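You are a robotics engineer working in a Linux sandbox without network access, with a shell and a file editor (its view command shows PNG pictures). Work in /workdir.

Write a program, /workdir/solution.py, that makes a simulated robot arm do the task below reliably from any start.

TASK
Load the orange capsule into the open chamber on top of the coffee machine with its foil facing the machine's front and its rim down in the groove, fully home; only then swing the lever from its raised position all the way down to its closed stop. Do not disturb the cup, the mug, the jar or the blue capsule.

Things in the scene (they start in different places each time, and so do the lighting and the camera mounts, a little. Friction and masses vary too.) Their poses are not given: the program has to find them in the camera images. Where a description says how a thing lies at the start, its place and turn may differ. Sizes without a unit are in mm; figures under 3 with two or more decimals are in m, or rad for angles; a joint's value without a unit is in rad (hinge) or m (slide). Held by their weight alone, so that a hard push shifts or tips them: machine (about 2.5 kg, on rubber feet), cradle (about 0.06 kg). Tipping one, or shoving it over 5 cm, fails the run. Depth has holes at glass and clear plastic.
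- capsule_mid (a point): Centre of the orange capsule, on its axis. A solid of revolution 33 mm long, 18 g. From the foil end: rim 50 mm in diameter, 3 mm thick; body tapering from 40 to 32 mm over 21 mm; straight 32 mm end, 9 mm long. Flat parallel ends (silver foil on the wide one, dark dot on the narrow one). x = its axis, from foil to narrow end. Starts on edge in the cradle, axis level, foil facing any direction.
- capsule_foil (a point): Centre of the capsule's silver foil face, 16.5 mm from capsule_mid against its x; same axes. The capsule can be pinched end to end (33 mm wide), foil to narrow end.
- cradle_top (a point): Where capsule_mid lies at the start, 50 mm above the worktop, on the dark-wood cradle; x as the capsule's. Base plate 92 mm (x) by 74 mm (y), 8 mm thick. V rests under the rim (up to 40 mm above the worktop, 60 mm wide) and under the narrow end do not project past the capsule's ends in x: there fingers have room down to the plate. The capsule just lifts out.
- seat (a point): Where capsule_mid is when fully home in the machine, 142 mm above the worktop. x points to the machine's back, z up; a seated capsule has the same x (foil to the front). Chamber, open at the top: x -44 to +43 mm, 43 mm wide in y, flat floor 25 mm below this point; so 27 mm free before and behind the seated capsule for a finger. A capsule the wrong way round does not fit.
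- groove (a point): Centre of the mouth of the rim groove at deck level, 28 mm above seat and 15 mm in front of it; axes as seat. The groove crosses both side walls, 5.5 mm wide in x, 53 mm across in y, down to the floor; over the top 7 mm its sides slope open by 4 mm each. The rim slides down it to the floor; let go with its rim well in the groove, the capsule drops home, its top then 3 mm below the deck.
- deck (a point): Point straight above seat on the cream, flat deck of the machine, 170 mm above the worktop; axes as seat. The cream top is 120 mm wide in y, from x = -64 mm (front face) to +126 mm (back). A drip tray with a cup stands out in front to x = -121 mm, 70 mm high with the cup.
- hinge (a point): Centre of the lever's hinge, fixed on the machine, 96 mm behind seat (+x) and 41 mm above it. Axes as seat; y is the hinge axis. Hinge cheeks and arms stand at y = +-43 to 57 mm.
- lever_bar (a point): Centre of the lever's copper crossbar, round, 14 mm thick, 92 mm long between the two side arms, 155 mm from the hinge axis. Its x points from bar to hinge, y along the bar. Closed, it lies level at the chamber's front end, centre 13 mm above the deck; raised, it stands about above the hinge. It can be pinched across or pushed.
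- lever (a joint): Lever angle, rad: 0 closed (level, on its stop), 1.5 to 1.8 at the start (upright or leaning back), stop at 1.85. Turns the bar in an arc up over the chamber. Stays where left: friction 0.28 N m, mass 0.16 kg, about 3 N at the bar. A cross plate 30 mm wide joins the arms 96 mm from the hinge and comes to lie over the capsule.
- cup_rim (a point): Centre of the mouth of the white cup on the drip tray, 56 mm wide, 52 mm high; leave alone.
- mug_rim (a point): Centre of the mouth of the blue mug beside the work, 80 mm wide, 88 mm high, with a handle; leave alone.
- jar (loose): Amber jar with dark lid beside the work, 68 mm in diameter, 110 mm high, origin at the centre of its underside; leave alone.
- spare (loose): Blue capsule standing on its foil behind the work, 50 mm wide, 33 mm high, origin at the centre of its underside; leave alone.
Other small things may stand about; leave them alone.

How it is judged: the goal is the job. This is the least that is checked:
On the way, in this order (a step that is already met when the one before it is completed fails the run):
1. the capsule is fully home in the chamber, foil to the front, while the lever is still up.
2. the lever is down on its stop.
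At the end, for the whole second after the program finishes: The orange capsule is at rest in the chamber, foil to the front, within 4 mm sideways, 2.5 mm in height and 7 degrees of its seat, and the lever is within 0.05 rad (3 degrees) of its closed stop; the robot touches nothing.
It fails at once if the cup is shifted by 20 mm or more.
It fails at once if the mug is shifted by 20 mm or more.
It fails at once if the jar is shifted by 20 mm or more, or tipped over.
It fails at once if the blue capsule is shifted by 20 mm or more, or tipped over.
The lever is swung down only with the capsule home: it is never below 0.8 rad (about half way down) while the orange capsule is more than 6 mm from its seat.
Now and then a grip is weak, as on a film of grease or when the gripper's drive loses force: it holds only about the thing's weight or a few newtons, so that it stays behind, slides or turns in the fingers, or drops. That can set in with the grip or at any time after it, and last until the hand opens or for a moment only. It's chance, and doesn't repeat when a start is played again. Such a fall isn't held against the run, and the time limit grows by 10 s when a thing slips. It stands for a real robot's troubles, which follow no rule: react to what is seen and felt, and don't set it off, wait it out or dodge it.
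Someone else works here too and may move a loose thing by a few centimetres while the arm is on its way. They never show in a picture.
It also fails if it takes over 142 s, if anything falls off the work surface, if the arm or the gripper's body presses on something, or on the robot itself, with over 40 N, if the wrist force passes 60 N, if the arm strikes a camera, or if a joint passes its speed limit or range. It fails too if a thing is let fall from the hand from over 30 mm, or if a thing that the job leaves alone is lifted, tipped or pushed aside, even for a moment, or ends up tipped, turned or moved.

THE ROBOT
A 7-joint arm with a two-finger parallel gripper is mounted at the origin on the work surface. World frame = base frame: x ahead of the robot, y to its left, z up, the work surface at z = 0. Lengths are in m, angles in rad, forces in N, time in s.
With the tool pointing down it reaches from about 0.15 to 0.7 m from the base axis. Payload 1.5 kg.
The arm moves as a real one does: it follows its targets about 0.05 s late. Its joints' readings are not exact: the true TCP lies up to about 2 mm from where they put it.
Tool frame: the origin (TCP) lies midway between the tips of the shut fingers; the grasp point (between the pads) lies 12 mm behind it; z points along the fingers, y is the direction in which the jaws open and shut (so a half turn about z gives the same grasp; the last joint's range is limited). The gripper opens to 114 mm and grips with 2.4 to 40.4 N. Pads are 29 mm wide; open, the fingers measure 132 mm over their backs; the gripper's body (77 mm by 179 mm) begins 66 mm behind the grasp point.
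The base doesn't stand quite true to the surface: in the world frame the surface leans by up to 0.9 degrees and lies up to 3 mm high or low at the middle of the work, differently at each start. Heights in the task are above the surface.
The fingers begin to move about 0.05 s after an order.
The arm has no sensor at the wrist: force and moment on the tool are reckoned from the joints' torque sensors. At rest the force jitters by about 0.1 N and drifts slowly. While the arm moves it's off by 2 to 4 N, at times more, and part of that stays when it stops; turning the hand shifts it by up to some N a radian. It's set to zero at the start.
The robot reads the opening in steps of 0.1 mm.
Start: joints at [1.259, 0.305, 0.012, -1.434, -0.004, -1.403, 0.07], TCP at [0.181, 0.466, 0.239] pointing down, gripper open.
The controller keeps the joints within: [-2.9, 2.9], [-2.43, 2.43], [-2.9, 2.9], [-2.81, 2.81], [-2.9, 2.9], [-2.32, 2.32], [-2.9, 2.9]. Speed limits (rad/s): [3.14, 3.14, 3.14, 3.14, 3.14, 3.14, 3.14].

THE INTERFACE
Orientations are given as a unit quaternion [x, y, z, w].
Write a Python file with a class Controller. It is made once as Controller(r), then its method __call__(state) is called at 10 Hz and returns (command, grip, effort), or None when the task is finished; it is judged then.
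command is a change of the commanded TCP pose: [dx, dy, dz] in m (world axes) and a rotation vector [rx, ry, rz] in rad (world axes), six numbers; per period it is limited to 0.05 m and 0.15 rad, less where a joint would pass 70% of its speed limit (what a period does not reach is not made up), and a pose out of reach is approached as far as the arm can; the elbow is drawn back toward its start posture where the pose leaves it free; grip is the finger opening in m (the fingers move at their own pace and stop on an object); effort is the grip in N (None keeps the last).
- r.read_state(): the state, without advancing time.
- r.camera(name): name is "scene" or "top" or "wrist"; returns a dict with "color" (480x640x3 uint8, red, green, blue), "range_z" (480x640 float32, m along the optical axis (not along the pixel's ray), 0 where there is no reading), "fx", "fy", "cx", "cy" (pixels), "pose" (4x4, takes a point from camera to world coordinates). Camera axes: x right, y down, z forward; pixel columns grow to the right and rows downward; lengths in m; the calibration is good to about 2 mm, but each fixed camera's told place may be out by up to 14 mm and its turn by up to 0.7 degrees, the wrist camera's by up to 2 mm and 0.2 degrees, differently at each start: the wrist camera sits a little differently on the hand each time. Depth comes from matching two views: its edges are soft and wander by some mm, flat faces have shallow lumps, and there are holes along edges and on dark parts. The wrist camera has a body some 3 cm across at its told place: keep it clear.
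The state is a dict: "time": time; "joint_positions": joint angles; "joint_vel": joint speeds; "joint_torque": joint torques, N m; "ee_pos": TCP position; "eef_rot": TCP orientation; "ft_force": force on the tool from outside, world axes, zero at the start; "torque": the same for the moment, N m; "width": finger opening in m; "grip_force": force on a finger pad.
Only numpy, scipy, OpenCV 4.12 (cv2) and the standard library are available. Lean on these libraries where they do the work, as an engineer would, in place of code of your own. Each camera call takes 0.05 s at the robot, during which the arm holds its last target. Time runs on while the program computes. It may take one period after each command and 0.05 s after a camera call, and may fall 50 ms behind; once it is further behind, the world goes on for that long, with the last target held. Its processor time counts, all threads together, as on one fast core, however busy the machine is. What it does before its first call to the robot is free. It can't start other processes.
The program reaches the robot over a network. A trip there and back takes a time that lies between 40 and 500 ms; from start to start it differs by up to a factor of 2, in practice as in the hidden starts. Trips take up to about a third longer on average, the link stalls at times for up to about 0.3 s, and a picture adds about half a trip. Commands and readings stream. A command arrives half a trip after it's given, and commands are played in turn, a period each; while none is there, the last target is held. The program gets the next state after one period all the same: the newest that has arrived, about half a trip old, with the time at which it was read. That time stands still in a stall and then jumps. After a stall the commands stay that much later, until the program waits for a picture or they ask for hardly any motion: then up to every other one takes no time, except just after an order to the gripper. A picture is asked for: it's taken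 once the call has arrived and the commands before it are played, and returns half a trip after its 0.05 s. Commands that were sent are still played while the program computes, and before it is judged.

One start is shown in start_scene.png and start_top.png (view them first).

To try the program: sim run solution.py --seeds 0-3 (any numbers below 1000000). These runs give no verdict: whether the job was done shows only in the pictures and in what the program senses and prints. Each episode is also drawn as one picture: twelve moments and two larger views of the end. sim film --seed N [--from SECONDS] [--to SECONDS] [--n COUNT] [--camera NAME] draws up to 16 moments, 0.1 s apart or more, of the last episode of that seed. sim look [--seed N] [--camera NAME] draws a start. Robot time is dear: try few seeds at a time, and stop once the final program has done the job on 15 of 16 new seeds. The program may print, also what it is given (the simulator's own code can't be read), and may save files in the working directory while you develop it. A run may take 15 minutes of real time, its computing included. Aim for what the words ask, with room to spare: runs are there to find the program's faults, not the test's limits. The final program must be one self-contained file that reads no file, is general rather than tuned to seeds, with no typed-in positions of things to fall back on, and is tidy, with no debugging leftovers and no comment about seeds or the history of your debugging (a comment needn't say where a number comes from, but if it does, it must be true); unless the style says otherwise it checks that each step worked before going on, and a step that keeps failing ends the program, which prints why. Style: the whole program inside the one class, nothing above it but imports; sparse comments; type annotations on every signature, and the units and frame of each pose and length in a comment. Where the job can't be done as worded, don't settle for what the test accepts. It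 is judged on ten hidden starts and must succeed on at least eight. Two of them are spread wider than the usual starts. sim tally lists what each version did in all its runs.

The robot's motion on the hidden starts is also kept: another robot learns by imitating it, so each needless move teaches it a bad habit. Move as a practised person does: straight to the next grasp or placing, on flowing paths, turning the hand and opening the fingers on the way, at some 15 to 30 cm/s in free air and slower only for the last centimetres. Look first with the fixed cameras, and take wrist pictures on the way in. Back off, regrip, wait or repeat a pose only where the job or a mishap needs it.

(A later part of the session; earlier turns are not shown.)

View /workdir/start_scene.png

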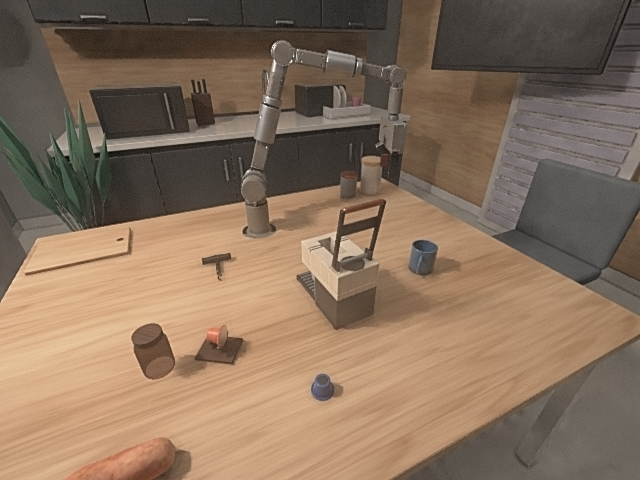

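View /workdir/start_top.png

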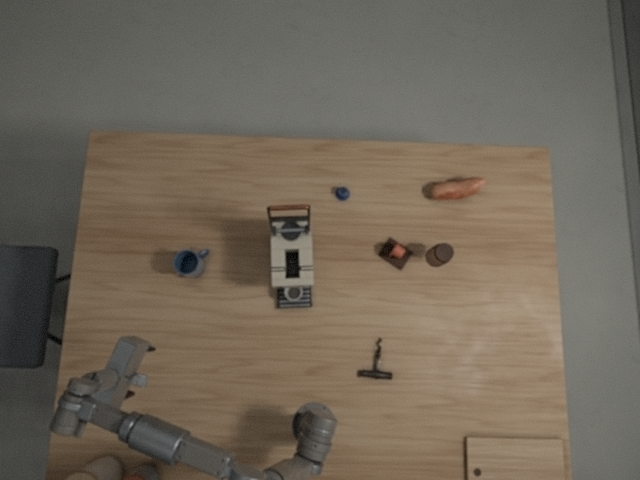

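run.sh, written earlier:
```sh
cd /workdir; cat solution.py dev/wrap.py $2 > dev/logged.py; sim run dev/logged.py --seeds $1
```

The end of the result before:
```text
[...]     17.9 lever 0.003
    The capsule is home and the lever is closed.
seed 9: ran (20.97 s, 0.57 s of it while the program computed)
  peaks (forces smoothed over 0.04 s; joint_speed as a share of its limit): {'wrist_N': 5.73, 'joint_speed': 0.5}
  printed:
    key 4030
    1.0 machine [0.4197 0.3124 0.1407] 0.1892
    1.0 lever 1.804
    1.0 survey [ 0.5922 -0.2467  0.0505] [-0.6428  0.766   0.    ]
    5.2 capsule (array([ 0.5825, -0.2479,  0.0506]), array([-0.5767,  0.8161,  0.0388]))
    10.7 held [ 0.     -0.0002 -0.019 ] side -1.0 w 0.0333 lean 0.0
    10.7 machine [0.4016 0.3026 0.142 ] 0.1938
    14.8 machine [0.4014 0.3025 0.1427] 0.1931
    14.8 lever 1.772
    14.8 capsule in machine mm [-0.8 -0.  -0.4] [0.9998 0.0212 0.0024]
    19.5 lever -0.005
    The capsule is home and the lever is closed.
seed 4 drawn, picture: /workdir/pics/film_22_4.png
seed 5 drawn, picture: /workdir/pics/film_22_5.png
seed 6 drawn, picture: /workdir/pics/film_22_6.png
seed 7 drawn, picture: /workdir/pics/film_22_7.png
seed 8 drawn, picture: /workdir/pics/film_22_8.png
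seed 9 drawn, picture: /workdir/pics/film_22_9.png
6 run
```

```bash
cd /workdir; cat > dev/f.py <<'E'
from off import *
np.set_printoptions(precision=1)
for k in sys.argv[1:]:
    n=len(glob.glob(f'data/r{k}_[0-9]*.pkl')); T=[pickle.load(open(f'data/r{k}_{i:02d}.pkl','rb'))['st']['time'] for i in range(1,n)]
    L=pickle.load(open(f'data/r{k}_log.pkl','rb')); c,v=load(k,n-1); out=[]
    for a,b in zip(T,T[1:]):
        S=[l[0] for l in L if a<=l[0]['time']<=b]
        if not S: continue
        F=np.array([s['ft_force'] for s in S]); F=(F-np.median(F,0))@c.machine[:3,:3]; i=np.linalg.norm(F,axis=1).argmax()
        out.append(f"{F[i]}@{(c._to_local(c.machine,S[i]['ee_pos'])*1e3).round()}")
    z=[c._to_local(c.machine,s['ee_pos']) for s in S]; i=np.argmin([p[2] for p in z])
    print(k,*out[1:],'stop',z[i]*1e3,F[:,2].max().round(1))
E
python3 dev/f.py 5190 3966 2984 3960 3111 4030
cat > /tmp/e.py <<'E'
from ed import *
rep("self.lever - 0.02, 1.49","self.lever - 0.03, 1.49")
rep('''            turning = 0.6 * abs(yaw - self.target[3]) + abs(self._loading_yaw(side) - yaw)
''','''            turns = np.abs([yaw - self.target[3], self._loading_yaw(side) - yaw])
            ways = np.linalg.norm([self.target[:3], self.machine[:3, 3]] - centre, axis=1)
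            turning = np.sum(np.maximum(turns / self.TURN_RATE, ways / self.FAST) + 0.4 * turns)
''')
E
PYTHONPATH=dev python3 /tmp/e.py
cat > dev/drop.py <<'E'
Logged=Controller
class Controller(Logged):
    n=0
    def __call__(s,st):
        o=super().__call__(st)
        if o is None: return o
        if s.n or (s._holding() and st['grip_force']>5): s.n+=1
        at=1+(s.k%7)*3
        if at<=s.n<at+3:
            if s.n==at: s.say('INJECT',at,s.target)
            return o[0],0.045,o[2]
        return o
E
sh dev/run.sh 4-9 dev/drop.py | grep -v ' machine \['
```

```text
5190 [ 0.7  2.4 -2.2]@[-12. 381. -78.] [-2.3  0.7  0.8]@[-32. -13.  68.] [-5.7 -0.4 14.9]@[-59.  -0.  49.] stop [-59.   -0.2  49.4] 14.9
3966 [3.2 0.  1.5]@[   7. -145.   68.] [ 0.1 -1.   2.1]@[ 0. -2. -9.] [-1.7  1.  10.2]@[-58.   1.  48.] stop [-58.4   1.1  47.8] 10.2
2984 [-1.2 -0.1  3.2]@[  49.  265. -109.] [ 1.2 -0.5 -4.9]@[ -2.  -0. 137.] [-3.2  0.5 10.9]@[-59.  -0.  47.] stop [-59.   -0.3  46.8] 10.9
3960 [-2.3 -2.5  0.4]@[  13. -203.   58.] [-1.6  1.3 -1.8]@[  2.   0. 103.] [-3.4 -3.6 12.5]@[-59.   0.  47.] stop [-58.7   0.2  47.5] 12.5
3111 [-0.2 -0.6  3.1]@[  86.  255. -110.] [0.9 1.4 1.7]@[  2.  -0. -12.] [-3.4  3.  10.7]@[-58.   0.  47.] stop [-58.5   0.4  47.3] 10.7
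4030 [-2.4  1.  -1.4]@[-13. -61.  70.] [-1.1 -0.9  1.2]@[ -0.   0. -17.] [ 4.  -1.2 -3.7]@[ 30.   1. 168.] stop [-58.2   0.7  45.8] 4.2
seed 4: ran (26.27 s, 0.82 s of it while the program computed)
  peaks (forces smoothed over 0.04 s; joint_speed as a share of its limit): {'wrist_N': 15.85, 'joint_speed': 0.57}
  printed:
    key 5190
    1.1 lever 1.634
    1.1 survey [0.5988 0.1496 0.0492] [-0.342  -0.9397  0.    ]
    4.4 capsule (array([0.5983, 0.1496, 0.0498]), array([-0.3817, -0.9243, -0.0066]))
    7.2 INJECT 10 [0.5461 0.0079 0.1525 0.2623 0.006  0.0022]
    Not loaded yet: the capsule slipped from the fingers.
    8.5 capsule (array([ 0.5533, -0.1079,  0.0206]), array([-0.156 ,  0.9525, -0.2615]))
    10.2 capsule (array([ 0.5546, -0.1093,  0.0212]), array([-0.1967,  0.9312, -0.3069]))
    11.3 capsule (array([ 0.5546, -0.1094,  0.0212]), array([-0.2024,  0.9338, -0.2952]))
    16.1 held [-0.0001 -0.0005 -0.0058] side -1.0 w 0.0329 lean 0.016
    20.1 lever 1.603
    20.1 capsule in machine mm [-0.4  0.9  0.3] [ 0.999   0.0001 -0.0454]
    24.8 lever 0.001
    The capsule is home and the lever is closed.
seed 5: ran (26.19 s, 0.77 s of it while the program computed)
  peaks (forces smoothed over 0.04 s; joint_speed as a share of its limit): {'wrist_N': 10.6, 'joint_speed': 0.56}
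  printed:
    key 3966
    0.9 lever 1.775
    0.9 survey [ 0.4436 -0.1793  0.0495] [-0.9397 -0.342   0.    ]
    4.7 capsule (array([ 0.4361, -0.1775,  0.0451]), array([-0.9171, -0.3987,  0.0055]))
    7.8 INJECT 13 [ 0.4255 -0.0058  0.161   0.0093 -0.0013 -0.0057]
    Not loaded yet: the capsule slipped from the fingers.
    9.0 capsule (array([ 0.4264, -0.0322,  0.0169]), array([-0.1154,  0.9459, -0.3032]))
    10.6 capsule (array([ 0.4273, -0.033 ,  0.0171]), array([-0.1237,  0.9482, -0.2926]))
    11.7 capsule (array([ 0.4275, -0.0331,  0.0171]), array([-0.1285,  0.9501, -0.2843]))
    16.2 held [ 0.0006  0.     -0.0061] side -1.0 w 0.0329 lean 0.0
    20.0 lever 1.759
    20.0 capsule in machine mm [-1.4 -1.   0.3] [ 0.9988 -0.0275 -0.0415]
    24.7 lever -0.002
    The capsule is home and the lever is closed.
seed 6: ran (23.47 s, 0.74 s of it while the program computed)
  peaks (forces smoothed over 0.04 s; joint_speed as a share of its limit): {'wrist_N': 10.73, 'joint_speed': 0.55}
  printed:
    key 2984
    0.7 lever 1.556
    0.7 survey [0.5078 0.1746 0.0507] [ 0.766  -0.6428  0.    ]
    3.5 capsule (array([0.5065, 0.1798, 0.0535]), array([ 0.7778, -0.6283, -0.018 ]))
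    5.9 INJECT 7 [ 0.4649  0.1349  0.1397  1.038  -0.0083  0.0017]
    Not loaded yet: the capsule slipped from the fingers.
    6.7 capsule (array([0.5072, 0.1049, 0.0231]), array([-0.737 ,  0.6089, -0.2934]))
    8.1 capsule (array([0.5155, 0.0999, 0.023 ]), array([-0.7557,  0.5977, -0.2679]))
    9.0 capsule (array([0.5155, 0.0999, 0.0231]), array([-0.7515,  0.5968, -0.2812]))
    14.0 held [ 0.0011  0.     -0.0052] side -1.0 w 0.0329 lean 0.103
    17.6 lever 1.543
    17.6 capsule in machine mm [-0.8 -0.7  0.4] [ 0.9986 -0.0184 -0.0505]
    22.0 lever 0.004
    The capsule is home and the lever is closed.
seed 7: ran (25.22 s, 1.3 s of it while the program computed)
  peaks (forces smoothed over 0.04 s; joint_speed as a share of its limit): {'wrist_N': 18.88, 'joint_speed': 0.87}
  printed:
    key 3960
    1.0 lever 1.701
    1.0 survey [ 0.545  -0.1999  0.0488] [-0.1736  0.9848  0.    ]
    5.1 capsule (array([ 0.5417, -0.1975,  0.0483]), array([-0.2412,  0.9702,  0.0226]))
    8.6 INJECT 16 [ 0.3354  0.0382  0.1901 -0.88    0.0168  0.0076]
    Not loaded yet: the capsule slipped from the fingers.
    9.8 capsule (array([0.3521, 0.1503, 0.0211]), array([ 0.7601, -0.5732, -0.3061]))
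    11.8 capsule (array([0.443 , 0.1552, 0.0363]), array([ 0.8935, -0.3489, -0.2826]))
    15.8 capsule (array([0.4396, 0.1626, 0.0227]), array([-0.5536, -0.7689, -0.3198]))
    18.6 capsule (array([0.4403, 0.1645, 0.0235]), array([-0.5476, -0.7797, -0.3038]))
    23.7 held [-0.0036 -0.0023 -0.0054] side 1.0 w 0.0333 lean 0.0
    Giving up: the wrist camera does not show the machine's deck.
seed 8: ran (29.01 s, 0.87 s of it while the program computed)
  peaks (forces smoothed over 0.04 s; joint_speed as a share of its limit): {'wrist_N': 10.58, 'joint_speed': 0.7}
  printed:
    key 3111
    1.2 lever 1.714
    1.2 survey [0.5103 0.1948 0.0478] [ 0.9397 -0.342   0.    ]
    4.3 capsule (array([0.5003, 0.2038, 0.0494]), array([ 0.9185, -0.3953,  0.0038]))
    7.2 INJECT 10 [0.4401 0.0871 0.1807 1.4517 0.0008 0.0002]
    Not loaded yet: the capsule slipped from the fingers.
    8.5 capsule (array([0.5231, 0.0478, 0.0196]), array([-0.8421,  0.4413, -0.3101]))
    10.5 capsule (array([0.5174, 0.1183, 0.0198]), array([-0.7663, -0.5708, -0.295 ]))
    12.7 capsule (array([0.5179, 0.1174, 0.019 ]), array([-0.7725, -0.57  , -0.28  ]))
    18.8 held [ 0.0001 -0.0011 -0.0069] side -1.0 w 0.0329 lean 0.0
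    22.8 lever 1.683
    22.8 capsule in machine mm [-1.5 -0.4  0.3] [ 0.9995 -0.0173 -0.0273]
    27.5 lever -0.001
    The capsule is home and the lever is closed.
seed 9: ran (28.04 s, 0.87 s of it while the program computed)
  peaks (forces smoothed over 0.04 s; joint_speed as a share of its limit): {'wrist_N': 6.68, 'joint_speed': 0.65}
  printed:
    key 4030
    1.0 lever 1.804
    1.0 survey [ 0.5922 -0.2467  0.0505] [-0.6428  0.766   0.    ]
    5.2 capsule (array([ 0.5825, -0.2479,  0.0506]), array([-0.5788,  0.8141,  0.047 ]))
    8.6 INJECT 16 [ 0.4732  0.053   0.1764 -0.4724  0.0157 -0.0027]
    Not loaded yet: the capsule slipped from the fingers.
    9.8 capsule (array([0.4931, 0.1839, 0.019 ]), array([-0.1528, -0.9449, -0.2894]))
    11.4 capsule (array([0.5215, 0.1897, 0.0182]), array([-0.4654, -0.8454, -0.2621]))
    12.8 capsule (array([0.5218, 0.1902, 0.0189]), array([-0.4761, -0.8347, -0.2768]))
    18.0 held [-0.0003 -0.0007 -0.0063] side 1.0 w 0.0329 lean 0.0
    21.9 lever 1.77
    21.9 capsule in machine mm [-0.7  0.1 -0.3] [ 0.9968  0.0401 -0.0685]
    26.6 lever -0.003
    The capsule is home and the lever is closed.
seed 4 drawn, picture: /workdir/pics/film_28_4.png
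seed 5 drawn, picture: /workdir/pics/film_28_5.png
seed 6 drawn, picture: /workdir/pics/film_28_6.png
seed 7 drawn, picture: /workdir/pics/film_28_7.png
seed 8 drawn, picture: /workdir/pics/film_28_8.png
seed 9 drawn, picture: /workdir/pics/film_28_9.png
6 run
```

```bash
cd /workdir; python3 dev/show.py 3960; python3 dev/log.py 3960 0 9.8 24 | awk 'NR%2==0'; sim tally
```

View /workdir/pics/w.png

View /workdir/pics/film_28_7.png

```text
10.12 [ -20.3 -116.1   46.8] [ -35.5 -110.    70.8] [-2.8 -0.9 -0.3] 66 0.5 0.0
10.28 [  -1.3 -126.6   15.1] [ -35.  -110.8   70.4] [-1.9 -1.6 -0.9] 66 0.5 0.0
10.53 [  17.7 -137.   -16.6] [ -30.  -109.9   61.1] [-1.8 -1.6 -0.2] 66 14.6 0.0
10.70 [  31.8 -144.8  -40.1] [ -17.5 -115.9   40.9] [-2.3 -2.9 -0.3] 66 33.3 0.0
10.93 [  36.4 -147.3  -47.9] [   7.8 -127.1    6.5] [-1.4 -1.3  3.2] 66 58.6 0.0
12.16 [  29.3 -147.3  -45. ] [  36.2 -146.9  -48.3] [-0.8 -2.2 -0.6] 66 66.0 0.0
12.36 [  12.7 -147.1  -38.2] [  36.  -146.8  -48.3] [-0.4 -2.4 -0.5] 66 66.0 0.0
12.57 [  -6.3 -146.7  -30.3] [  32.4 -147.9  -48.3] [-2.  -0.4 -0.6] 66 66.0 0.0
12.75 [ -24.9 -145.9  -21.8] [  24.2 -148.3  -45. ] [-0.6 -1.7  0.8] 66 66.0 0.0
12.94 [ -38.9 -143.   -12.5] [   7.6 -147.6  -37.9] [-2.5 -2.  -0.1] 66 66.0 0.0
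13.15 [ -34.7 -138.2   -7.6] [ -10.2 -144.9  -28.1] [-1.5 -1.  -0.5] 66 66.0 0.0
13.36 [ -15.7 -134.    -9.3] [ -28.4 -144.   -19.1] [-1.2 -1.8 -1.2] 66 66.0 0.0
13.53 [   4.3 -131.2  -13.1] [ -40.7 -138.9  -11.4] [-2.8 -1.4  0.1] 66 66.0 0.0
13.77 [  24.2 -128.7  -17.4] [ -31.9 -133.7   -7. ] [-1.  -2.  -0.6] 66 66.0 0.0
13.95 [  44.1 -126.5  -21.9] [ -15.7 -130.    -8.1] [-1.2 -2.5 -0.2] 66 66.0 0.0
14.14 [  64.  -124.4  -26.6] [   2.6 -126.2  -11.3] [-1.1 -2.5  0.3] 66 66.0 0.0
14.35 [  83.8 -122.4  -31.4] [  22.1 -124.6  -15.3] [-0.8 -2.4 -0.9] 66 66.0 0.0
14.56 [ 103.7 -120.5  -36.3] [  39.9 -123.7  -22. ] [-1.  -2.1  0. ] 66 66.0 0.0
14.76 [ 121.2 -118.8  -40.7] [  60.3 -121.   -26.4] [ 0.  -1.3  1.9] 66 66.0 0.0
14.96 [ 129.  -118.1  -42.7] [  81.5 -121.2  -31. ] [ 0.2 -3.3 -0.7] 66 66.0 0.0
15.17 [ 129.4 -118.1  -43. ] [ 104.5 -118.7  -36. ] [-0.9 -1.3 -1.5] 66 66.0 0.0
16.28 [ 130.6 -118.1  -44. ] [ 128.8 -117.5  -42.7] [-0.2  0.7 -0.2] 66 66.0 0.0
16.48 [ 132.6 -118.2  -45.7] [ 129.  -118.   -42.7] [ 0.4 -0.2  0.2] 66 66.0 0.0
16.69 [ 134.6 -118.3  -47.4] [ 132.6 -120.7  -44.5] [-0.1  0.1 -1.4] 66 66.0 0.0
16.89 [ 136.6 -118.3  -49. ] [ 133.9 -121.7  -46.5] [ 0.4 -0.5  1. ] 66 66.0 0.0
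17.09 [ 138.6 -118.4  -50.7] [ 133.  -117.1  -46.1] [ 0.8 -1.3 -0.1] 66 66.0 0.0
17.28 [ 140.6 -118.4  -52.4] [ 135.2 -118.   -47.4] [ 0.6 -2.2  0.2] 66 66.0 0.0
17.48 [ 142.6 -118.5  -54.1] [ 137.  -116.6  -49.1] [ 1.2 -0.4 -0. ] 66 66.0 0.0
17.70 [ 144.2 -118.6  -55.4] [ 139.4 -117.4  -51.3] [-0.9 -2.3 -1. ] 66 66.0 0.0
17.89 [ 144.8 -118.6  -55.9] [ 141.5 -117.3  -53.1] [-0.1 -0.7 -0.7] 66 66.0 0.0
18.90 [ 140.7 -113.8  -63.4] [ 144.5 -117.3  -55.8] [ 0.2 -2.6 -1.1] 45 66.0 0.0
19.05 [ 130.8 -104.   -81.3] [ 144.4 -117.4  -55.9] [ 0.2 -3.5 -2.5] 45 66.0 0.0
19.29 [ 119.   -94.3 -102.2] [ 143.1 -116.3  -57.7] [ 0.7 -2.2 -2.6] 45 61.4 0.0
19.47 [ 109.8  -87.2 -118.3] [ 139.2 -111.9  -65.7] [ 1.6 -2.2 -0.1] 45 46.2 0.0
19.69 [ 106.6  -84.8 -123.9] [ 127.2 -101.   -87.8] [ 0.6 -4.2 -0.4] 45 45.0 0.0
19.89 [ 106.6  -84.8 -123.9] [ 117.   -92.8 -105.3] [-1.2 -2.6  0.4] 0 45.0 0.0
20.10 [ 106.6  -84.8 -123.9] [ 110.7  -90.8 -120.1] [ 0.4 -1.4 -1.6] 0 45.0 0.1
20.28 [ 106.6  -84.8 -123.9] [ 109.4  -89.9 -124.1] [ 3.8 -7.2  2.2] 0 44.6 2.6
20.57 [ 112.9  -89.6 -112.9] [ 107.7  -85.9 -124.7] [ 2.9 -5.6  4.6] 0 35.2 15.6
20.77 [110.7 -95.4 -88.8] [ 107.5  -85.8 -124.9] [ 3.4 -6.7  7.1] 0 35.2 16.1
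20.98 [ 77.3 -92.  -64. ] [ 107.1  -86.1 -124.4] [ 1.9 -3.3 -0.2] 0 35.1 14.3
21.18 [ 27.2 -82.8 -40.8] [ 108.5  -86.9 -108.5] [ 0.9 -1.7 -0.7] 0 35.2 13.4
21.38 [-23.  -72.8 -18. ] [ 109.7 -100.1  -86.3] [ 1.6 -4.3 -1.2] 0 35.2 13.4
21.58 [-73.  -61.9   4.6] [ 72.1 -92.3 -58.5] [ 1.9 -2.9 -1.8] 0 35.2 13.4
21.79 [-122.5  -49.1   27.5] [ 22.2 -86.7 -35. ] [ 3.1 -9.5 -3. ] 0 35.1 16.3
21.98 [-160.1  -30.8   52. ] [-21.7 -78.5 -15.7] [ 8.2 -4.8 -9.7] 0 35.1 19.6
22.18 [-149.2  -13.6   69.2] [-70.  -63.2   7. ] [10.2 -2.  -7.4] 0 35.2 13.5
22.33 [-97.2  -6.4  73.7] [-111.1  -52.4   27. ] [ 7.9 -4.1 -2.4] 0 35.1 17.5
22.57 [-54.6  -5.   74. ] [-166.2  -30.3   54.7] [-2.3 -0.7  0.3] 0 35.1 14.7
22.77 [-40.   -4.8  74. ] [-156.5  -18.5   70. ] [-4.9 -3.7 -1.9] 0 35.2 15.0
22.98 [-40.   -4.8  74. ] [-104.4  -11.2   74.2] [-3.2 -4.  -0.1] 0 33.1 13.9
version 1, dev/cap.py: 8 runs, on seeds 0-7; peak wrist force 0 N, highest fall 0 mm, largest shift of a thing to be left alone 0 mm
version 2, dev/probe.py: 2 runs, on seeds 2-3; peak wrist force 7 N, highest fall 0 mm, largest shift of a thing to be left alone 0 mm
version 3, dev/logged.py: 2 runs, on seeds 2-3; peak wrist force 12 N, highest fall 2 mm, largest shift of a thing to be left alone 30 mm
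version 4, dev/logged.py: 4 runs, on seeds 0-3; peak wrist force 17 N, highest fall 2 mm, largest shift of a thing to be left alone 5 mm
version 5, dev/logged.py: 6 runs, on seeds 4-9; peak wrist force 16 N, highest fall 1 mm, largest shift of a thing to be left alone 1 mm
version 6, dev/logged.py: 6 runs, on seeds 4-9; peak wrist force 19 N, highest fall 145 mm, largest shift of a thing to be left alone 159 mm
The program as it stands hasn't run.
```

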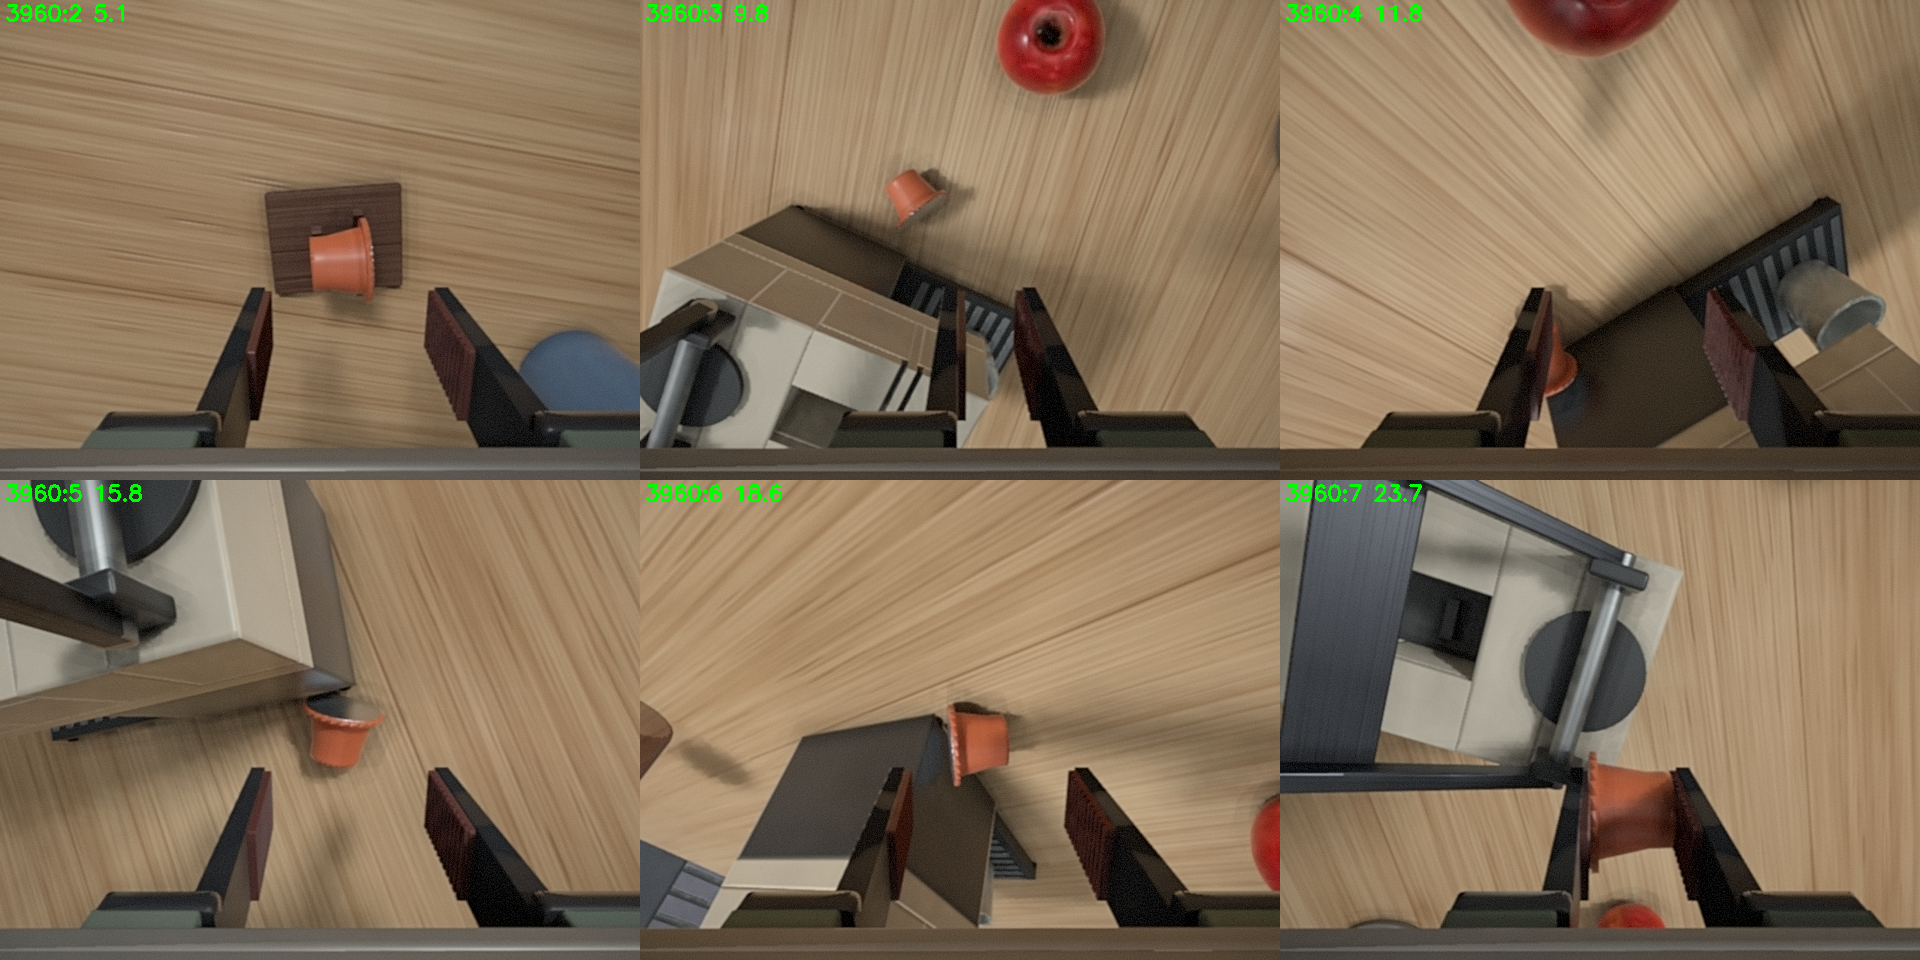

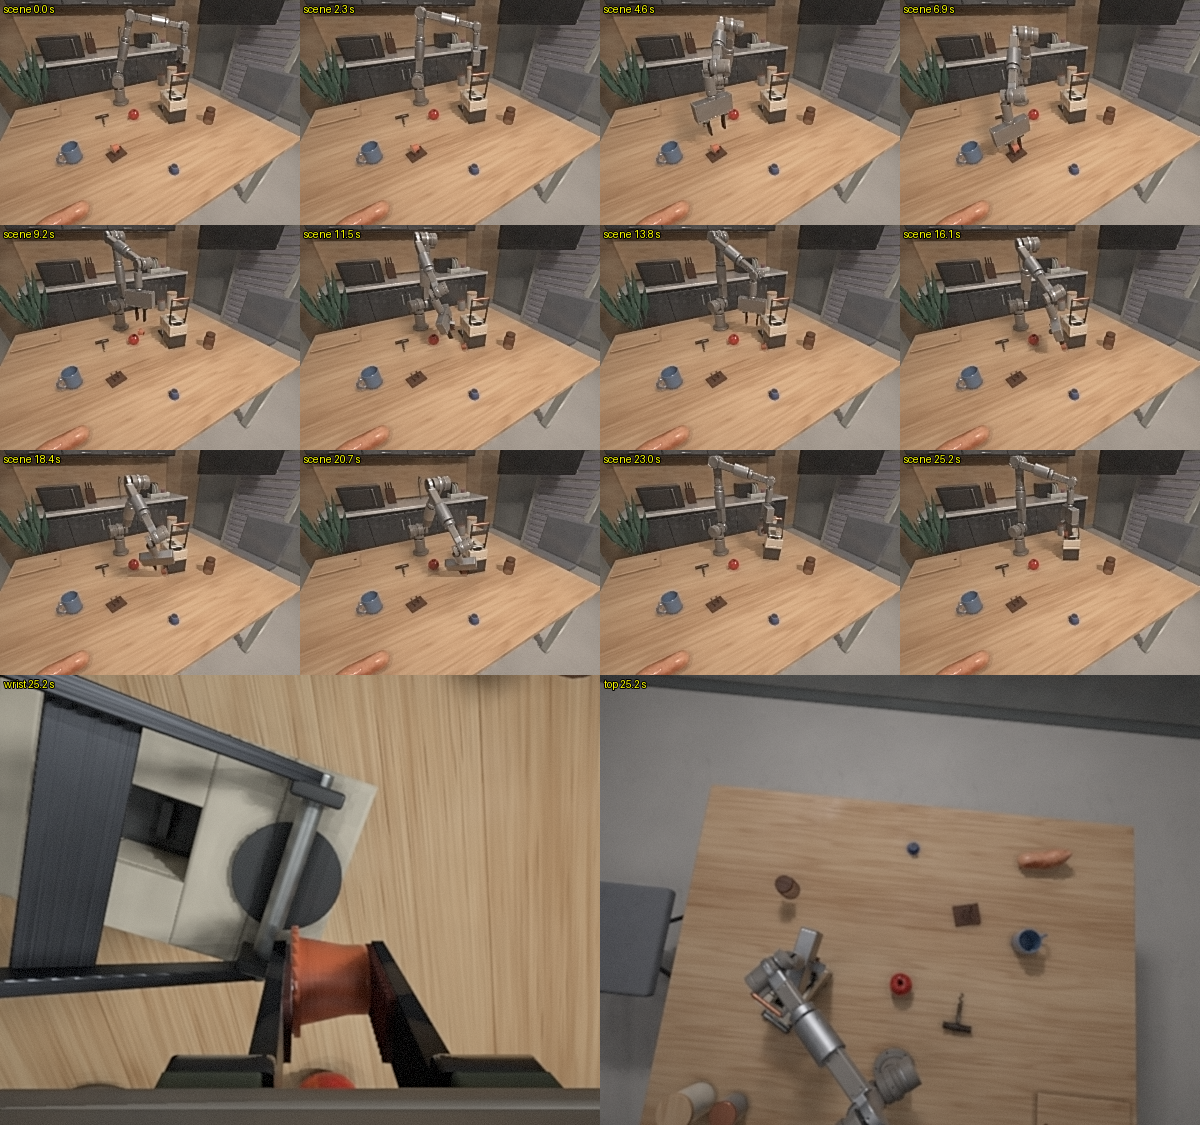

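```bash
cd /workdir; cp -r data data_drop1; cat > /tmp/e.py <<'E'
from ed import *
meth('_travel','''
    def _travel(self, goal: np.ndarray, first: Sequence[np.ndarray] = (), last: Sequence[np.ndarray] = (),
                stop: Optional[Callable[[], bool]] = None) -> Generator:
        """Moves through `first`, by a clear curve to `goal`, and on through `last`."""
        curve = self._route(first[-1] if first else self.target, goal)[1:]
        speeds = [0.18] * len(first) + [self.FAST] * len(curve) + [0.08] * len(last)
        return (yield from self._move([*first, *curve, *last], speeds, stop))

    def _route(self, start: np.ndarray, goal: np.ndarray) -> np.ndarray:
        """Poses along the shortest curve with room to spare, or else along the roomiest."""
        obstacles, opening = self._obstacles(), max(self.opening, self.state["width"])

        def room(pose: np.ndarray) -> float:
            return min(self._clearance(pose, opening, obstacles))

        at_start, at_goal = room(start), room(goal)
        floor = min(0.006, at_start - 0.003, at_goal - 0.003)  # m
        best, least = None, np.inf
        for poses in self._curves(start, goal):
            run = self._run(poses[:, :3])
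            wanted = np.minimum(0.04, np.minimum(at_start + 0.1 * run, at_goal + 0.1 * (run[-1] - run)))
            shortfall = 0.0
            for pose, want in zip(poses[1:-1], wanted[1:-1]):
                gap = room(pose)
                shortfall = max(shortfall, want - gap if gap > floor else np.inf,
                                0.0 if self._reachable(pose) else 0.02)
                if shortfall >= least - 0.002:
                    break
            else:
                best, least = poses, shortfall
            if least < 0.006:
                break
        if best is None:
            raise RuntimeError("there is no clear way for the hand")
        return best
''')
meth('_curves','''
    def _curves(self, start: np.ndarray, goal: np.ndarray) -> Generator:
        """Cubic curves of poses, bowed up, ahead of or beside the machine, the shortest first."""
        ends = self._to_local(self.machine, np.array([start[:3], goal[:3]]))
        bezier = BPoly(np.eye(4)[:, None], [0, 1])
        outward = np.sign(ends[:, 1].sum())
        polygons = []
        for shares, rise, ahead, aside in product(((0.33, 0.67), (0.0, 0.4), (0.6, 1.0), (0.0, 1.0)),
                                                  (None, 0.0, 0.05, 0.14), (0.0, 0.06, 0.14, 0.24), (0.0, 0.1, 0.2)):
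            knots = ends[0] + np.outer(shares, ends[1] - ends[0]) + [-ahead, outward * aside, 0]
            if rise is not None:
                knots[:, 2] = ends[:, 2].max() + rise
            polygons.append(self._to_world(self.machine, np.vstack([ends[0], knots, ends[1]])))
        lengths = np.linalg.norm(np.diff(bezier(np.linspace(0, 1, 12)) @ polygons, axis=1), axis=2).sum(axis=1)
        turn = (goal - start)[3:]
        # The hand turns all along the way, or late, or early.
        for index, span in product(np.argsort(lengths), ((0.0, 1.0), (0.35, 1.0), (0.0, 0.65))):
            count = 3 + int(lengths[index] / 0.025 + np.linalg.norm(turn) / 0.3)
            points = bezier(np.linspace(0, 1, count)) @ polygons[index]
            run = self._run(points)
            yield np.c_[points, start[3:] + np.outer(np.interp(run / run[-1], span, (0, 1)), turn)]
''')
meth('_clearance','''
    def _clearance(self, pose: np.ndarray, opening: float, obstacles: np.ndarray) -> tuple[float, float]:
        """Distance in m of the hand, and of its fingers, from `obstacles` (world) and the worktop."""
        centres, halves = np.vstack([self.HAND, self._finger_boxes(opening)]).transpose(1, 0, 2)
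        frame = self._frame(pose)
        local = self._to_local(frame, obstacles)
        local = local[(np.hypot(local[:, 0], local[:, 1]) < 0.15) & (local[:, 2] < 0.05)]
        gaps = np.linalg.norm(np.maximum(np.abs(local[:, None] - centres) - halves, 0), axis=2)
        heights = self._to_local(self.machine, self._to_world(frame, centres))[:, 2] + self.SEAT_HEIGHT
        heights -= halves @ np.abs(self.machine[:3, 2] @ frame[:3, :3])
        gaps = np.minimum(gaps.min(axis=0, initial=0.05), heights)
        return gaps[:-2].min(), gaps[-2:].min()
''')
s=load(); i=s.index("    @staticmethod\n    def _box_distance"); j=s.index("    @staticmethod\n    def _level_axes")
open('/workdir/solution.py','w').write(s[:i]+'''    @staticmethod
    def _run(points: np.ndarray) -> np.ndarray:
        """Distance in m along a line of points."""
        return np.r_[0, np.cumsum(np.linalg.norm(np.diff(points, axis=0), axis=1) + 1e-6)]

'''+s[j:])
rep('''self._clearance([self._backed_off(pose, distance)], opening, obstacles)
            if body[0] < margin or fingers[0] < 0.002:''','''self._clearance(self._backed_off(pose, distance), opening, obstacles)
            if body < margin or fingers < 0.002:''')
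rep('''        room = np.minimum(*self._clearance(poses, self.PICK_OPENING, self._obstacles()))
        return poses[np.minimum(room, 0.02).argmax()]''','''        obstacles = self._obstacles()
        return max(poses, key=lambda p: min(0.02, *self._clearance(p, self.PICK_OPENING, obstacles)))''')
rep('''        away = np.r_[-self.machine[:2, 0], 0.6, 0, 0, 0]
        poses = pose + np.arange(0.0, 0.15, 0.01)[:, None] * away
''','''        away = (centre - self._to_world(self.machine, self.HINGE))[:2]
        poses = pose + np.outer(np.arange(0.0, 0.15, 0.01), np.r_[away / np.linalg.norm(away), 0.6, 0, 0, 0])
''')
rep('''drawn toward the machine's front if the lever is near."""''','''drawn up and away from the lever if room is short."""''')
rep("[0.3, 0.87, 0.92, 1.0]","[0.3, 0.99, 1.04, 1.14]")
rep("[0.92, 1.0, 1.2]","[1.04, 1.14, 1.42]")
rep("np.interp(a, [0.95, 1.6], [0, 1])","np.interp(a, [1.0, 1.58], [0, 1])")
rep('''        return bool(0.4 < np.arccos(pointing @ forearm) < 2.15)''','''        to_bar = self._to_world(self.machine, self._on_lever(self.lever, self.LEVER)) - self.SHOULDER - wrist
        to_bar -= np.clip(to_bar @ forearm, -self.FOREARM, 0) * forearm
        return bool(0.4 < np.arccos(pointing @ forearm) < 2.15 and np.linalg.norm(to_bar) > 0.1)''')
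rep("forearm = [np.cos(slope) * np.cos(bearing), np.cos(slope) * np.sin(bearing), np.sin(slope)]","forearm = np.array([np.cos(slope) * np.cos(bearing), np.cos(slope) * np.sin(bearing), np.sin(slope)])")
rep("well within its joints' ranges.","well within its joints' ranges and clear of the bar.")
meth('_search','''
    def _search(self) -> Generator:
        """Returns the capsule after a mishap, once it has stopped rolling."""
        capsule = self._glimpse()
        if capsule is None:
            yield from self._travel(self.home)
            capsule = self._glimpse()
        if capsule is None:
            raise RuntimeError("the capsule is lost from sight")
        for _ in range(6):
            before, capsule = capsule, self._glimpse() or capsule
            if np.linalg.norm(capsule[0] - before[0]) < 0.004:
                break
        if not self.machine_seen_closely and abs(self._to_local(self.machine, capsule[0])[1]) < 0.18:
            yield from self._travel(self._over_chamber() + [0, 0, 0.04, 0, 0, 0])
            self._locate_machine(self._look("wrist"))
        return capsule

    def _glimpse(self) -> Optional[tuple[np.ndarray, np.ndarray]]:
        """The capsule from whichever camera shows it; a fixed camera leaves its axis a guess."""
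        for name in ("wrist", "top", "scene"):
            view = self._look(name)
            for centre in self._spot_capsule(view):
                capsule = self._fit_loose_capsule(view, centre) if name == "wrist" else (centre, self.machine[:3, 0])
                if capsule:
                    return capsule
        return None
''')
meth('_pick','''
    def _pick(self, capsule: tuple[np.ndarray, np.ndarray], after_mishap: bool) -> Generator:
        grasp = self._plan_grasp(*capsule)
        self.opening = self.PICK_OPENING
        for _ in range(5):
            expected = capsule[0]
            yield from self._travel(self._viewpoint(expected, grasp))
            capsule = self._fit_loose_capsule(self._look("wrist"), expected)
            if capsule is None:
                return "the capsule is not where it was seen"
            grasp = self._plan_grasp(*capsule)
            if np.linalg.norm(capsule[0] - expected) > (0.006 if after_mishap else 0.04):
                continue
            if grasp is None:
                return (yield from self._reposition(*capsule))
            if np.linalg.norm((grasp.pose - self.target)[3:]) < 0.6:
                break
        else:
            return "the capsule does not keep still"

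        if not after_mishap:
            self.cradle = self._cradle_points(*capsule)
        self.side, self.opening = grasp.side, grasp.opening
        above = self._backed_off(grasp.pose, 0.06)
        speeds = [self.NEAR, self.NEAR if grasp.opening == self.PICK_OPENING else self.SLOW]
        if (yield from self._move([above, grasp.pose], speeds, self._force_guard(8.0))):
            yield from self._move([above], self.NEAR)
            return "the fingers met something on the way to the capsule"
        yield from self._pinch()
        if not self._holding():
            self.opening = grasp.opening
            yield from self._hold(4)
            yield from self._move([above], self.NEAR)
            return "the fingers did not close on the capsule's ends"
        return None
''')
meth('_lay_down','''
    def _reposition(self, centre: np.ndarray, axis: np.ndarray) -> Generator:
        """Takes a capsule whose ends can't be reached by its sides and lays it on a free spot."""
        grasp, laid = self._plan_reposition(centre, axis)
        self.opening = self.WIDE_OPENING
        yield from self._travel(self._backed_off(grasp, 0.06), last=[grasp])
        yield from self._pinch()
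        up = np.array([0, 0, 0.03, 0, 0, 0])  # pose offset; m, world
        if self.state["width"] > 0.025:
            yield from self._travel(laid + up, [self._backed_off(grasp, 0.04)], [laid],
                                    lambda: self.state["width"] < 0.025)
        self.opening = self.WIDE_OPENING
        yield from self._hold(4)
        yield from self._move([self._backed_off(self.target, 0.07)], self.NEAR)
        return "the capsule had to be laid down afresh"
''')
rep('''    def _has_room(''','''    def _plan_reposition(self, centre: np.ndarray, axis: np.ndarray) -> tuple[np.ndarray, np.ndarray]:
        """Poses for pinching the capsule across and laying it down; one on end is tipped over."""
        obstacles = self._obstacles()
        on_end = abs(axis[2]) > self.STEEP
        if on_end:
            pinch, height = centre + [0, 0, 0.004 if axis[2] > 0 else 0.009], 0.029
            angles = product(self.target[3] + np.arange(-3.0, 3.1, 0.3), (0.72, -0.72))
        else:
            pinch, height = centre + 0.004 * axis - [0, 0, 0.006], 0.025
            angles = product(np.arctan2(axis[1], axis[0]) + np.pi * np.arange(-2, 3), (0.0, 0.3, -0.3, 0.6, -0.6))
        grasps = [np.r_[pinch, yaw, 0.0, pitch] for yaw, pitch in angles]
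        grasps = sorted((grasp for grasp in grasps if self._has_room(grasp, self.WIDE_OPENING, obstacles, 0.008)),
                        key=lambda grasp: abs(grasp[3] - self.target[3]))
        resting = self._to_local(self.machine, centre) * [1, 1, 0] + [0, 0, height - self.SEAT_HEIGHT]
        spots = [self._to_world(self.machine, resting + distance * way)
                 for distance in (0.0, 0.06, 0.12, 0.18, 0.24) for way in self._level_axes(12 if distance else 1)]
        spots = [spot for spot in spots if 0.33 < np.hypot(*spot[:2]) < 0.62 and np.all(
            np.linalg.norm(obstacles[:, :2] - spot[:2], axis=1) > 0.06 + 0.35 * np.minimum(obstacles[:, 2], 0.15))]
        for spot, grasp in product(spots, grasps):
            laid = np.r_[spot, grasp[3:5], -grasp[5] if on_end else grasp[5]]
            laid[:3] -= self._frame(laid)[:3, :3] @ self._to_local(self._frame(grasp), centre)
            if self._has_room(laid, self.WIDE_OPENING, obstacles, 0.012):
                return grasp, laid
        raise RuntimeError("there is no room for the hand around the capsule")

    def _has_room(''')
rep('''least turning."""
        options = []''','''least turning."""
        if abs(axis[2]) > self.STEEP:
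            return None
        options = []''')
rep("    PICK_OPENING, RELEASE_OPENING = 0.066, 0.045  # m between the pads\n","    WIDE_OPENING, PICK_OPENING, RELEASE_OPENING = 0.076, 0.066, 0.045  # m between the pads\n    STEEP = 0.8  # vertical part of the axis of a capsule that counts as standing on end\n")
rep('''        held = np.array([0.0, 0.0, -self.GRIP_DEPTH])  # m, tool frame
        hover = self._machine_pose([-0.035, -0.008 * self.side, 0.09], self._lean(0.06), held)
''','''        hover = self._over_chamber()
''')
rep('''    def _lean(''','''    def _over_chamber(self) -> np.ndarray:
        """Pose on the way in to the chamber from which the groove shows past the held capsule."""
        return self._machine_pose([-0.035, -0.008 * self.side, 0.074], self._lean(0.06))

    def _lean(''')
rep('''        self.lever = 0.0  # rad
''','''        self.machine_seen_closely = False
        self.lever = 0.0  # rad
''')
rep('''        self.first_range: dict''','''        self.cradle = np.zeros((0, 3))  # m, world: points on the cradle
        self.first_range: dict''')
rep("np.vstack(parts)), self.clutter])","np.vstack(parts)), self.clutter, self.cradle])")
rep('''        self.machine = deck_frame(*best)
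''','''        if view.name == "wrist":
            self.clutter[:, :2] += best[:2] - centre[:2]  # it shared the top camera's error
            self.machine_seen_closely = True
        self.machine = deck_frame(*best)
''')
rep('''                 block((-0.121, -0.075, 4)''','''                 block((-0.064, 0.126, 2), (-0.06, 0.06, 2), (-0.138, 0.02, 20)),
                 block((-0.121, -0.075, 4)''')
E
PYTHONPATH=dev python3 /tmp/e.py
cat > dev/drop.py <<'E'
Logged=Controller
PLAN={3960:16,5190:1,3966:'foil',2984:'hover',3111:'groove',4030:'narrow'}
class Controller(Logged):
    n=0; done=False
    def __call__(s,st):
        o=super().__call__(st)
        if o is None: return o
        at=PLAN.get(s.k,1+(s.k%8)*3)
        if at in('hover','groove'):
            if s.n or (s.machine_seen_closely and s._to_local(s.machine,s.target[:3])[2]<(0.066 if at=='hover' else 0.035)): s.n+=1
            at=1
        elif isinstance(at,str): return o
        elif s.n or (s._holding() and st['grip_force']>5): s.n+=1
        if at<=s.n<at+4:
            if s.n==at: s.say('INJECT',PLAN.get(s.k,at),s.target)
            return o[0],0.040,o[2]
        return o
    def _load(s):
        m=PLAN.get(s.k)
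        if m in('foil','narrow') and not s.done:
            s.done=True; sg=(-1 if m=='foil' else 1)*s.side
            yaw=-1.57*sg*-1
            p=np.array([0.48,0.0,0.06,yaw,sg*0.95,0]); s.say('INJECT',m,s._reachable(p))
            yield from s._move([s.target+[0,0,.1,0,0,0],p*[1,1,2.5,1,0,0],p],0.2)
            s.opening=0.09; yield from s._hold(6)
            yield from s._move([s._backed_off(p,0.06),p*[1,1,3,1,0,0]],0.2)
            return 'inject'
        return (yield from super()._load())
E
rm data/r*; sh dev/run.sh 4-9 dev/drop.py | grep -v ' machine \[\|survey\|^    [01]\.. lever'; sim tally | tail -2
```

```text
seed 4: ran (25.77 s, 0.9 s of it while the program computed)
  peaks (forces smoothed over 0.04 s; joint_speed as a share of its limit): {'wrist_N': 15.7, 'joint_speed': 0.53}
  printed:
    key 5190
    4.4 capsule (array([0.5984, 0.1496, 0.0498]), array([-0.3923, -0.9198,  0.0017]))
    6.3 INJECT 1 [ 0.5984  0.1496  0.0383 -0.4031 -0.0017  0.    ]
    Not loaded yet: the capsule slipped from the fingers.
    7.6 capsule (array([0.5842, 0.1052, 0.1403]), array([-0.9681,  0.2505, -0.0109]))
    8.4 capsule (array([0.5971, 0.147 , 0.0498]), array([-0.3878, -0.9217, -0.0061]))
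    9.1 capsule (array([0.5971, 0.1469, 0.0498]), array([-0.395 , -0.9187, -0.0013]))
    10.4 capsule (array([0.5972, 0.147 , 0.05  ]), array([-0.3863, -0.9224, -0.0055]))
    15.5 held [ 0.001  -0.0005 -0.0165] side 1.0 w 0.033 lean 0.016
    19.6 lever 1.603
    19.6 capsule in machine mm [ 0.2 -0.   0.4] [ 0.9993  0.0204 -0.0323]
    24.3 lever 0.003
    The capsule is home and the lever is closed.
seed 5: ran (29.97 s, 0.81 s of it while the program computed)
  peaks (forces smoothed over 0.04 s; joint_speed as a share of its limit): {'wrist_N': 11.6, 'joint_speed': 0.53}
  printed:
    key 3966
    5.0 capsule (array([ 0.4362, -0.1774,  0.0452]), array([-0.917 , -0.3988, -0.0053]))
    7.0 INJECT foil True
    Not loaded yet: inject.
    12.0 capsule (array([ 0.5288, -0.0004,  0.0175]), array([-0.9514, -0.0484, -0.3041]))
    12.7 capsule (array([ 0.5288, -0.0005,  0.0173]), array([-0.9552, -0.0329, -0.294 ]))
    14.1 capsule (array([ 0.5293, -0.0005,  0.0171]), array([-0.9548, -0.021 , -0.2967]))
    20.0 held [-0.0003 -0.0003 -0.0065] side 1.0 w 0.0348 lean 0.0
    23.8 lever 1.756
    23.8 capsule in machine mm [-0.9  1.1  0. ] [ 0.9999  0.0007 -0.0127]
    28.5 lever -0.001
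    The capsule is home and the lever is closed.
seed 6: ran (33.45 s, 2.39 s of it while the program computed)
  peaks (forces smoothed over 0.04 s; joint_speed as a share of its limit): {'wrist_N': 4.12, 'joint_speed': 0.78}
  printed:
    key 2984
    3.5 capsule (array([0.5065, 0.18  , 0.0535]), array([ 0.7792, -0.626 , -0.0302]))
    7.6 held [ 0.0012 -0.0008 -0.0162] side 1.0 w 0.0329 lean 0.103
    7.9 INJECT hover [ 0.4218 -0.0851  0.207   1.4889 -0.0902  0.0024]
    10.1 lever 1.54
    10.1 capsule None
    Not loaded yet: the capsule is not in the chamber.
    15.7 capsule None
    Not loaded yet: the capsule is not where it was seen.
    19.8 capsule None
    Not loaded yet: the capsule is not where it was seen.
    23.9 capsule None
    Not loaded yet: the capsule is not where it was seen.
    27.9 capsule None
    Not loaded yet: the capsule is not where it was seen.
    32.0 capsule None
    Not loaded yet: the capsule is not where it was seen.
    Giving up: the capsule is not home after 6 tries.
seed 7: ran (36.66 s, 1.65 s of it while the program computed)
  peaks (forces smoothed over 0.04 s; joint_speed as a share of its limit): {'wrist_N': 13.17, 'joint_speed': 0.68}
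  printed:
    key 3960
    5.2 capsule (array([ 0.5417, -0.1974,  0.0482]), array([-0.2422,  0.9697,  0.0324]))
    8.8 INJECT 16 [ 0.3354  0.0502  0.165  -0.8848  0.021   0.0076]
    Not loaded yet: the capsule slipped from the fingers.
    10.1 capsule None
    10.1 capsule (array([0.3597, 0.1596, 0.0214]), array([ 0.6372, -0.7096, -0.3007]))
    10.8 capsule (array([0.4405, 0.1633, 0.0215]), array([-0.5548, -0.7641, -0.3292]))
    11.4 capsule (array([0.4564, 0.1474, 0.0211]), array([-0.7535, -0.5698, -0.328 ]))
    12.1 capsule (array([0.4564, 0.146 , 0.0209]), array([-0.7744, -0.559 , -0.2965]))
    16.0 capsule (array([0.4561, 0.1486, 0.0225]), array([-0.771 , -0.5525, -0.3166]))
    19.8 capsule (array([0.4544, 0.1459, 0.0215]), array([-0.7809, -0.5516, -0.2932]))
    26.7 held [ 0.0002 -0.0026 -0.0073] side -1.0 w 0.0353 lean 0.0
    30.6 lever 1.687
    30.6 capsule in machine mm [-2.4  0.6  0.2] [ 0.9988  0.0209 -0.0451]
    35.2 lever 0.003
    The capsule is home and the lever is closed.
seed 8: ran (18.9 s, 0.46 s of it while the program computed)
  peaks (forces smoothed over 0.04 s; joint_speed as a share of its limit): {'wrist_N': 16.02, 'joint_speed': 0.41}
  printed:
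    key 3111
    4.3 capsule (array([0.5002, 0.2038, 0.0494]), array([ 0.9171, -0.3986,  0.0006]))
    9.0 held [ 0.0004 -0.0024 -0.0175] side 1.0 w 0.0329 lean 0.0
    9.6 INJECT groove [ 0.4703 -0.0639  0.1725  1.7759  0.0063 -0.0014]
    12.7 lever 1.681
    12.7 capsule in machine mm [0.6 0.5 0. ] [ 0.9994  0.0185 -0.0289]
    17.4 lever 0.002
    The capsule is home and the lever is closed.
seed 9: ran (40.18 s, 1.22 s of it while the program computed)
  peaks (forces smoothed over 0.04 s; joint_speed as a share of its limit): {'wrist_N': 6.9, 'joint_speed': 0.65}
  printed:
    key 4030
    5.3 capsule (array([ 0.5825, -0.2479,  0.0506]), array([-0.5736,  0.8181,  0.0411]))
    7.2 INJECT narrow True
    Not loaded yet: inject.
    13.1 capsule (array([0.4291, 0.004 , 0.0181]), array([0.0506, 0.0068, 0.9987]))
    13.8 capsule (array([0.4291, 0.0042, 0.0179]), array([0.0107, 0.0271, 0.9996]))
    15.1 capsule (array([0.4291, 0.0042, 0.0176]), array([0.0186, 0.0115, 0.9998]))
    Not loaded yet: the capsule had to be laid down afresh.
    22.0 capsule (array([0.4295, 0.0062, 0.0214]), array([-0.152 ,  0.9344, -0.322 ]))
    22.6 capsule None
    22.6 capsule (array([0.4295, 0.0061, 0.0215]), array([-0.1599,  0.9318, -0.3259]))
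    25.2 capsule (array([0.4299, 0.0067, 0.0208]), array([-0.1734,  0.9348, -0.3099]))
    30.1 held [ 0.0005  0.001  -0.0062] side -1.0 w 0.033 lean 0.0
    34.0 lever 1.773
    34.0 capsule in machine mm [ 0.9 -0.8 -0.4] [ 0.9996 -0.0267 -0.0081]
    38.7 lever -0.004
    The capsule is home and the lever is closed.
seed 4 drawn, picture: /workdir/pics/film_34_4.png
seed 5 drawn, picture: /workdir/pics/film_34_5.png
seed 6 drawn, picture: /workdir/pics/film_34_6.png
seed 7 drawn, picture: /workdir/pics/film_34_7.png
seed 8 drawn, picture: /workdir/pics/film_34_8.png
seed 9 drawn, picture: /workdir/pics/film_34_9.png
6 run
version 7, dev/logged.py: 6 runs, on seeds 4-9; peak wrist force 16 N, highest fall 117 mm, largest shift of a thing to be left alone 1 mm
The program as it stands hasn't run.
```

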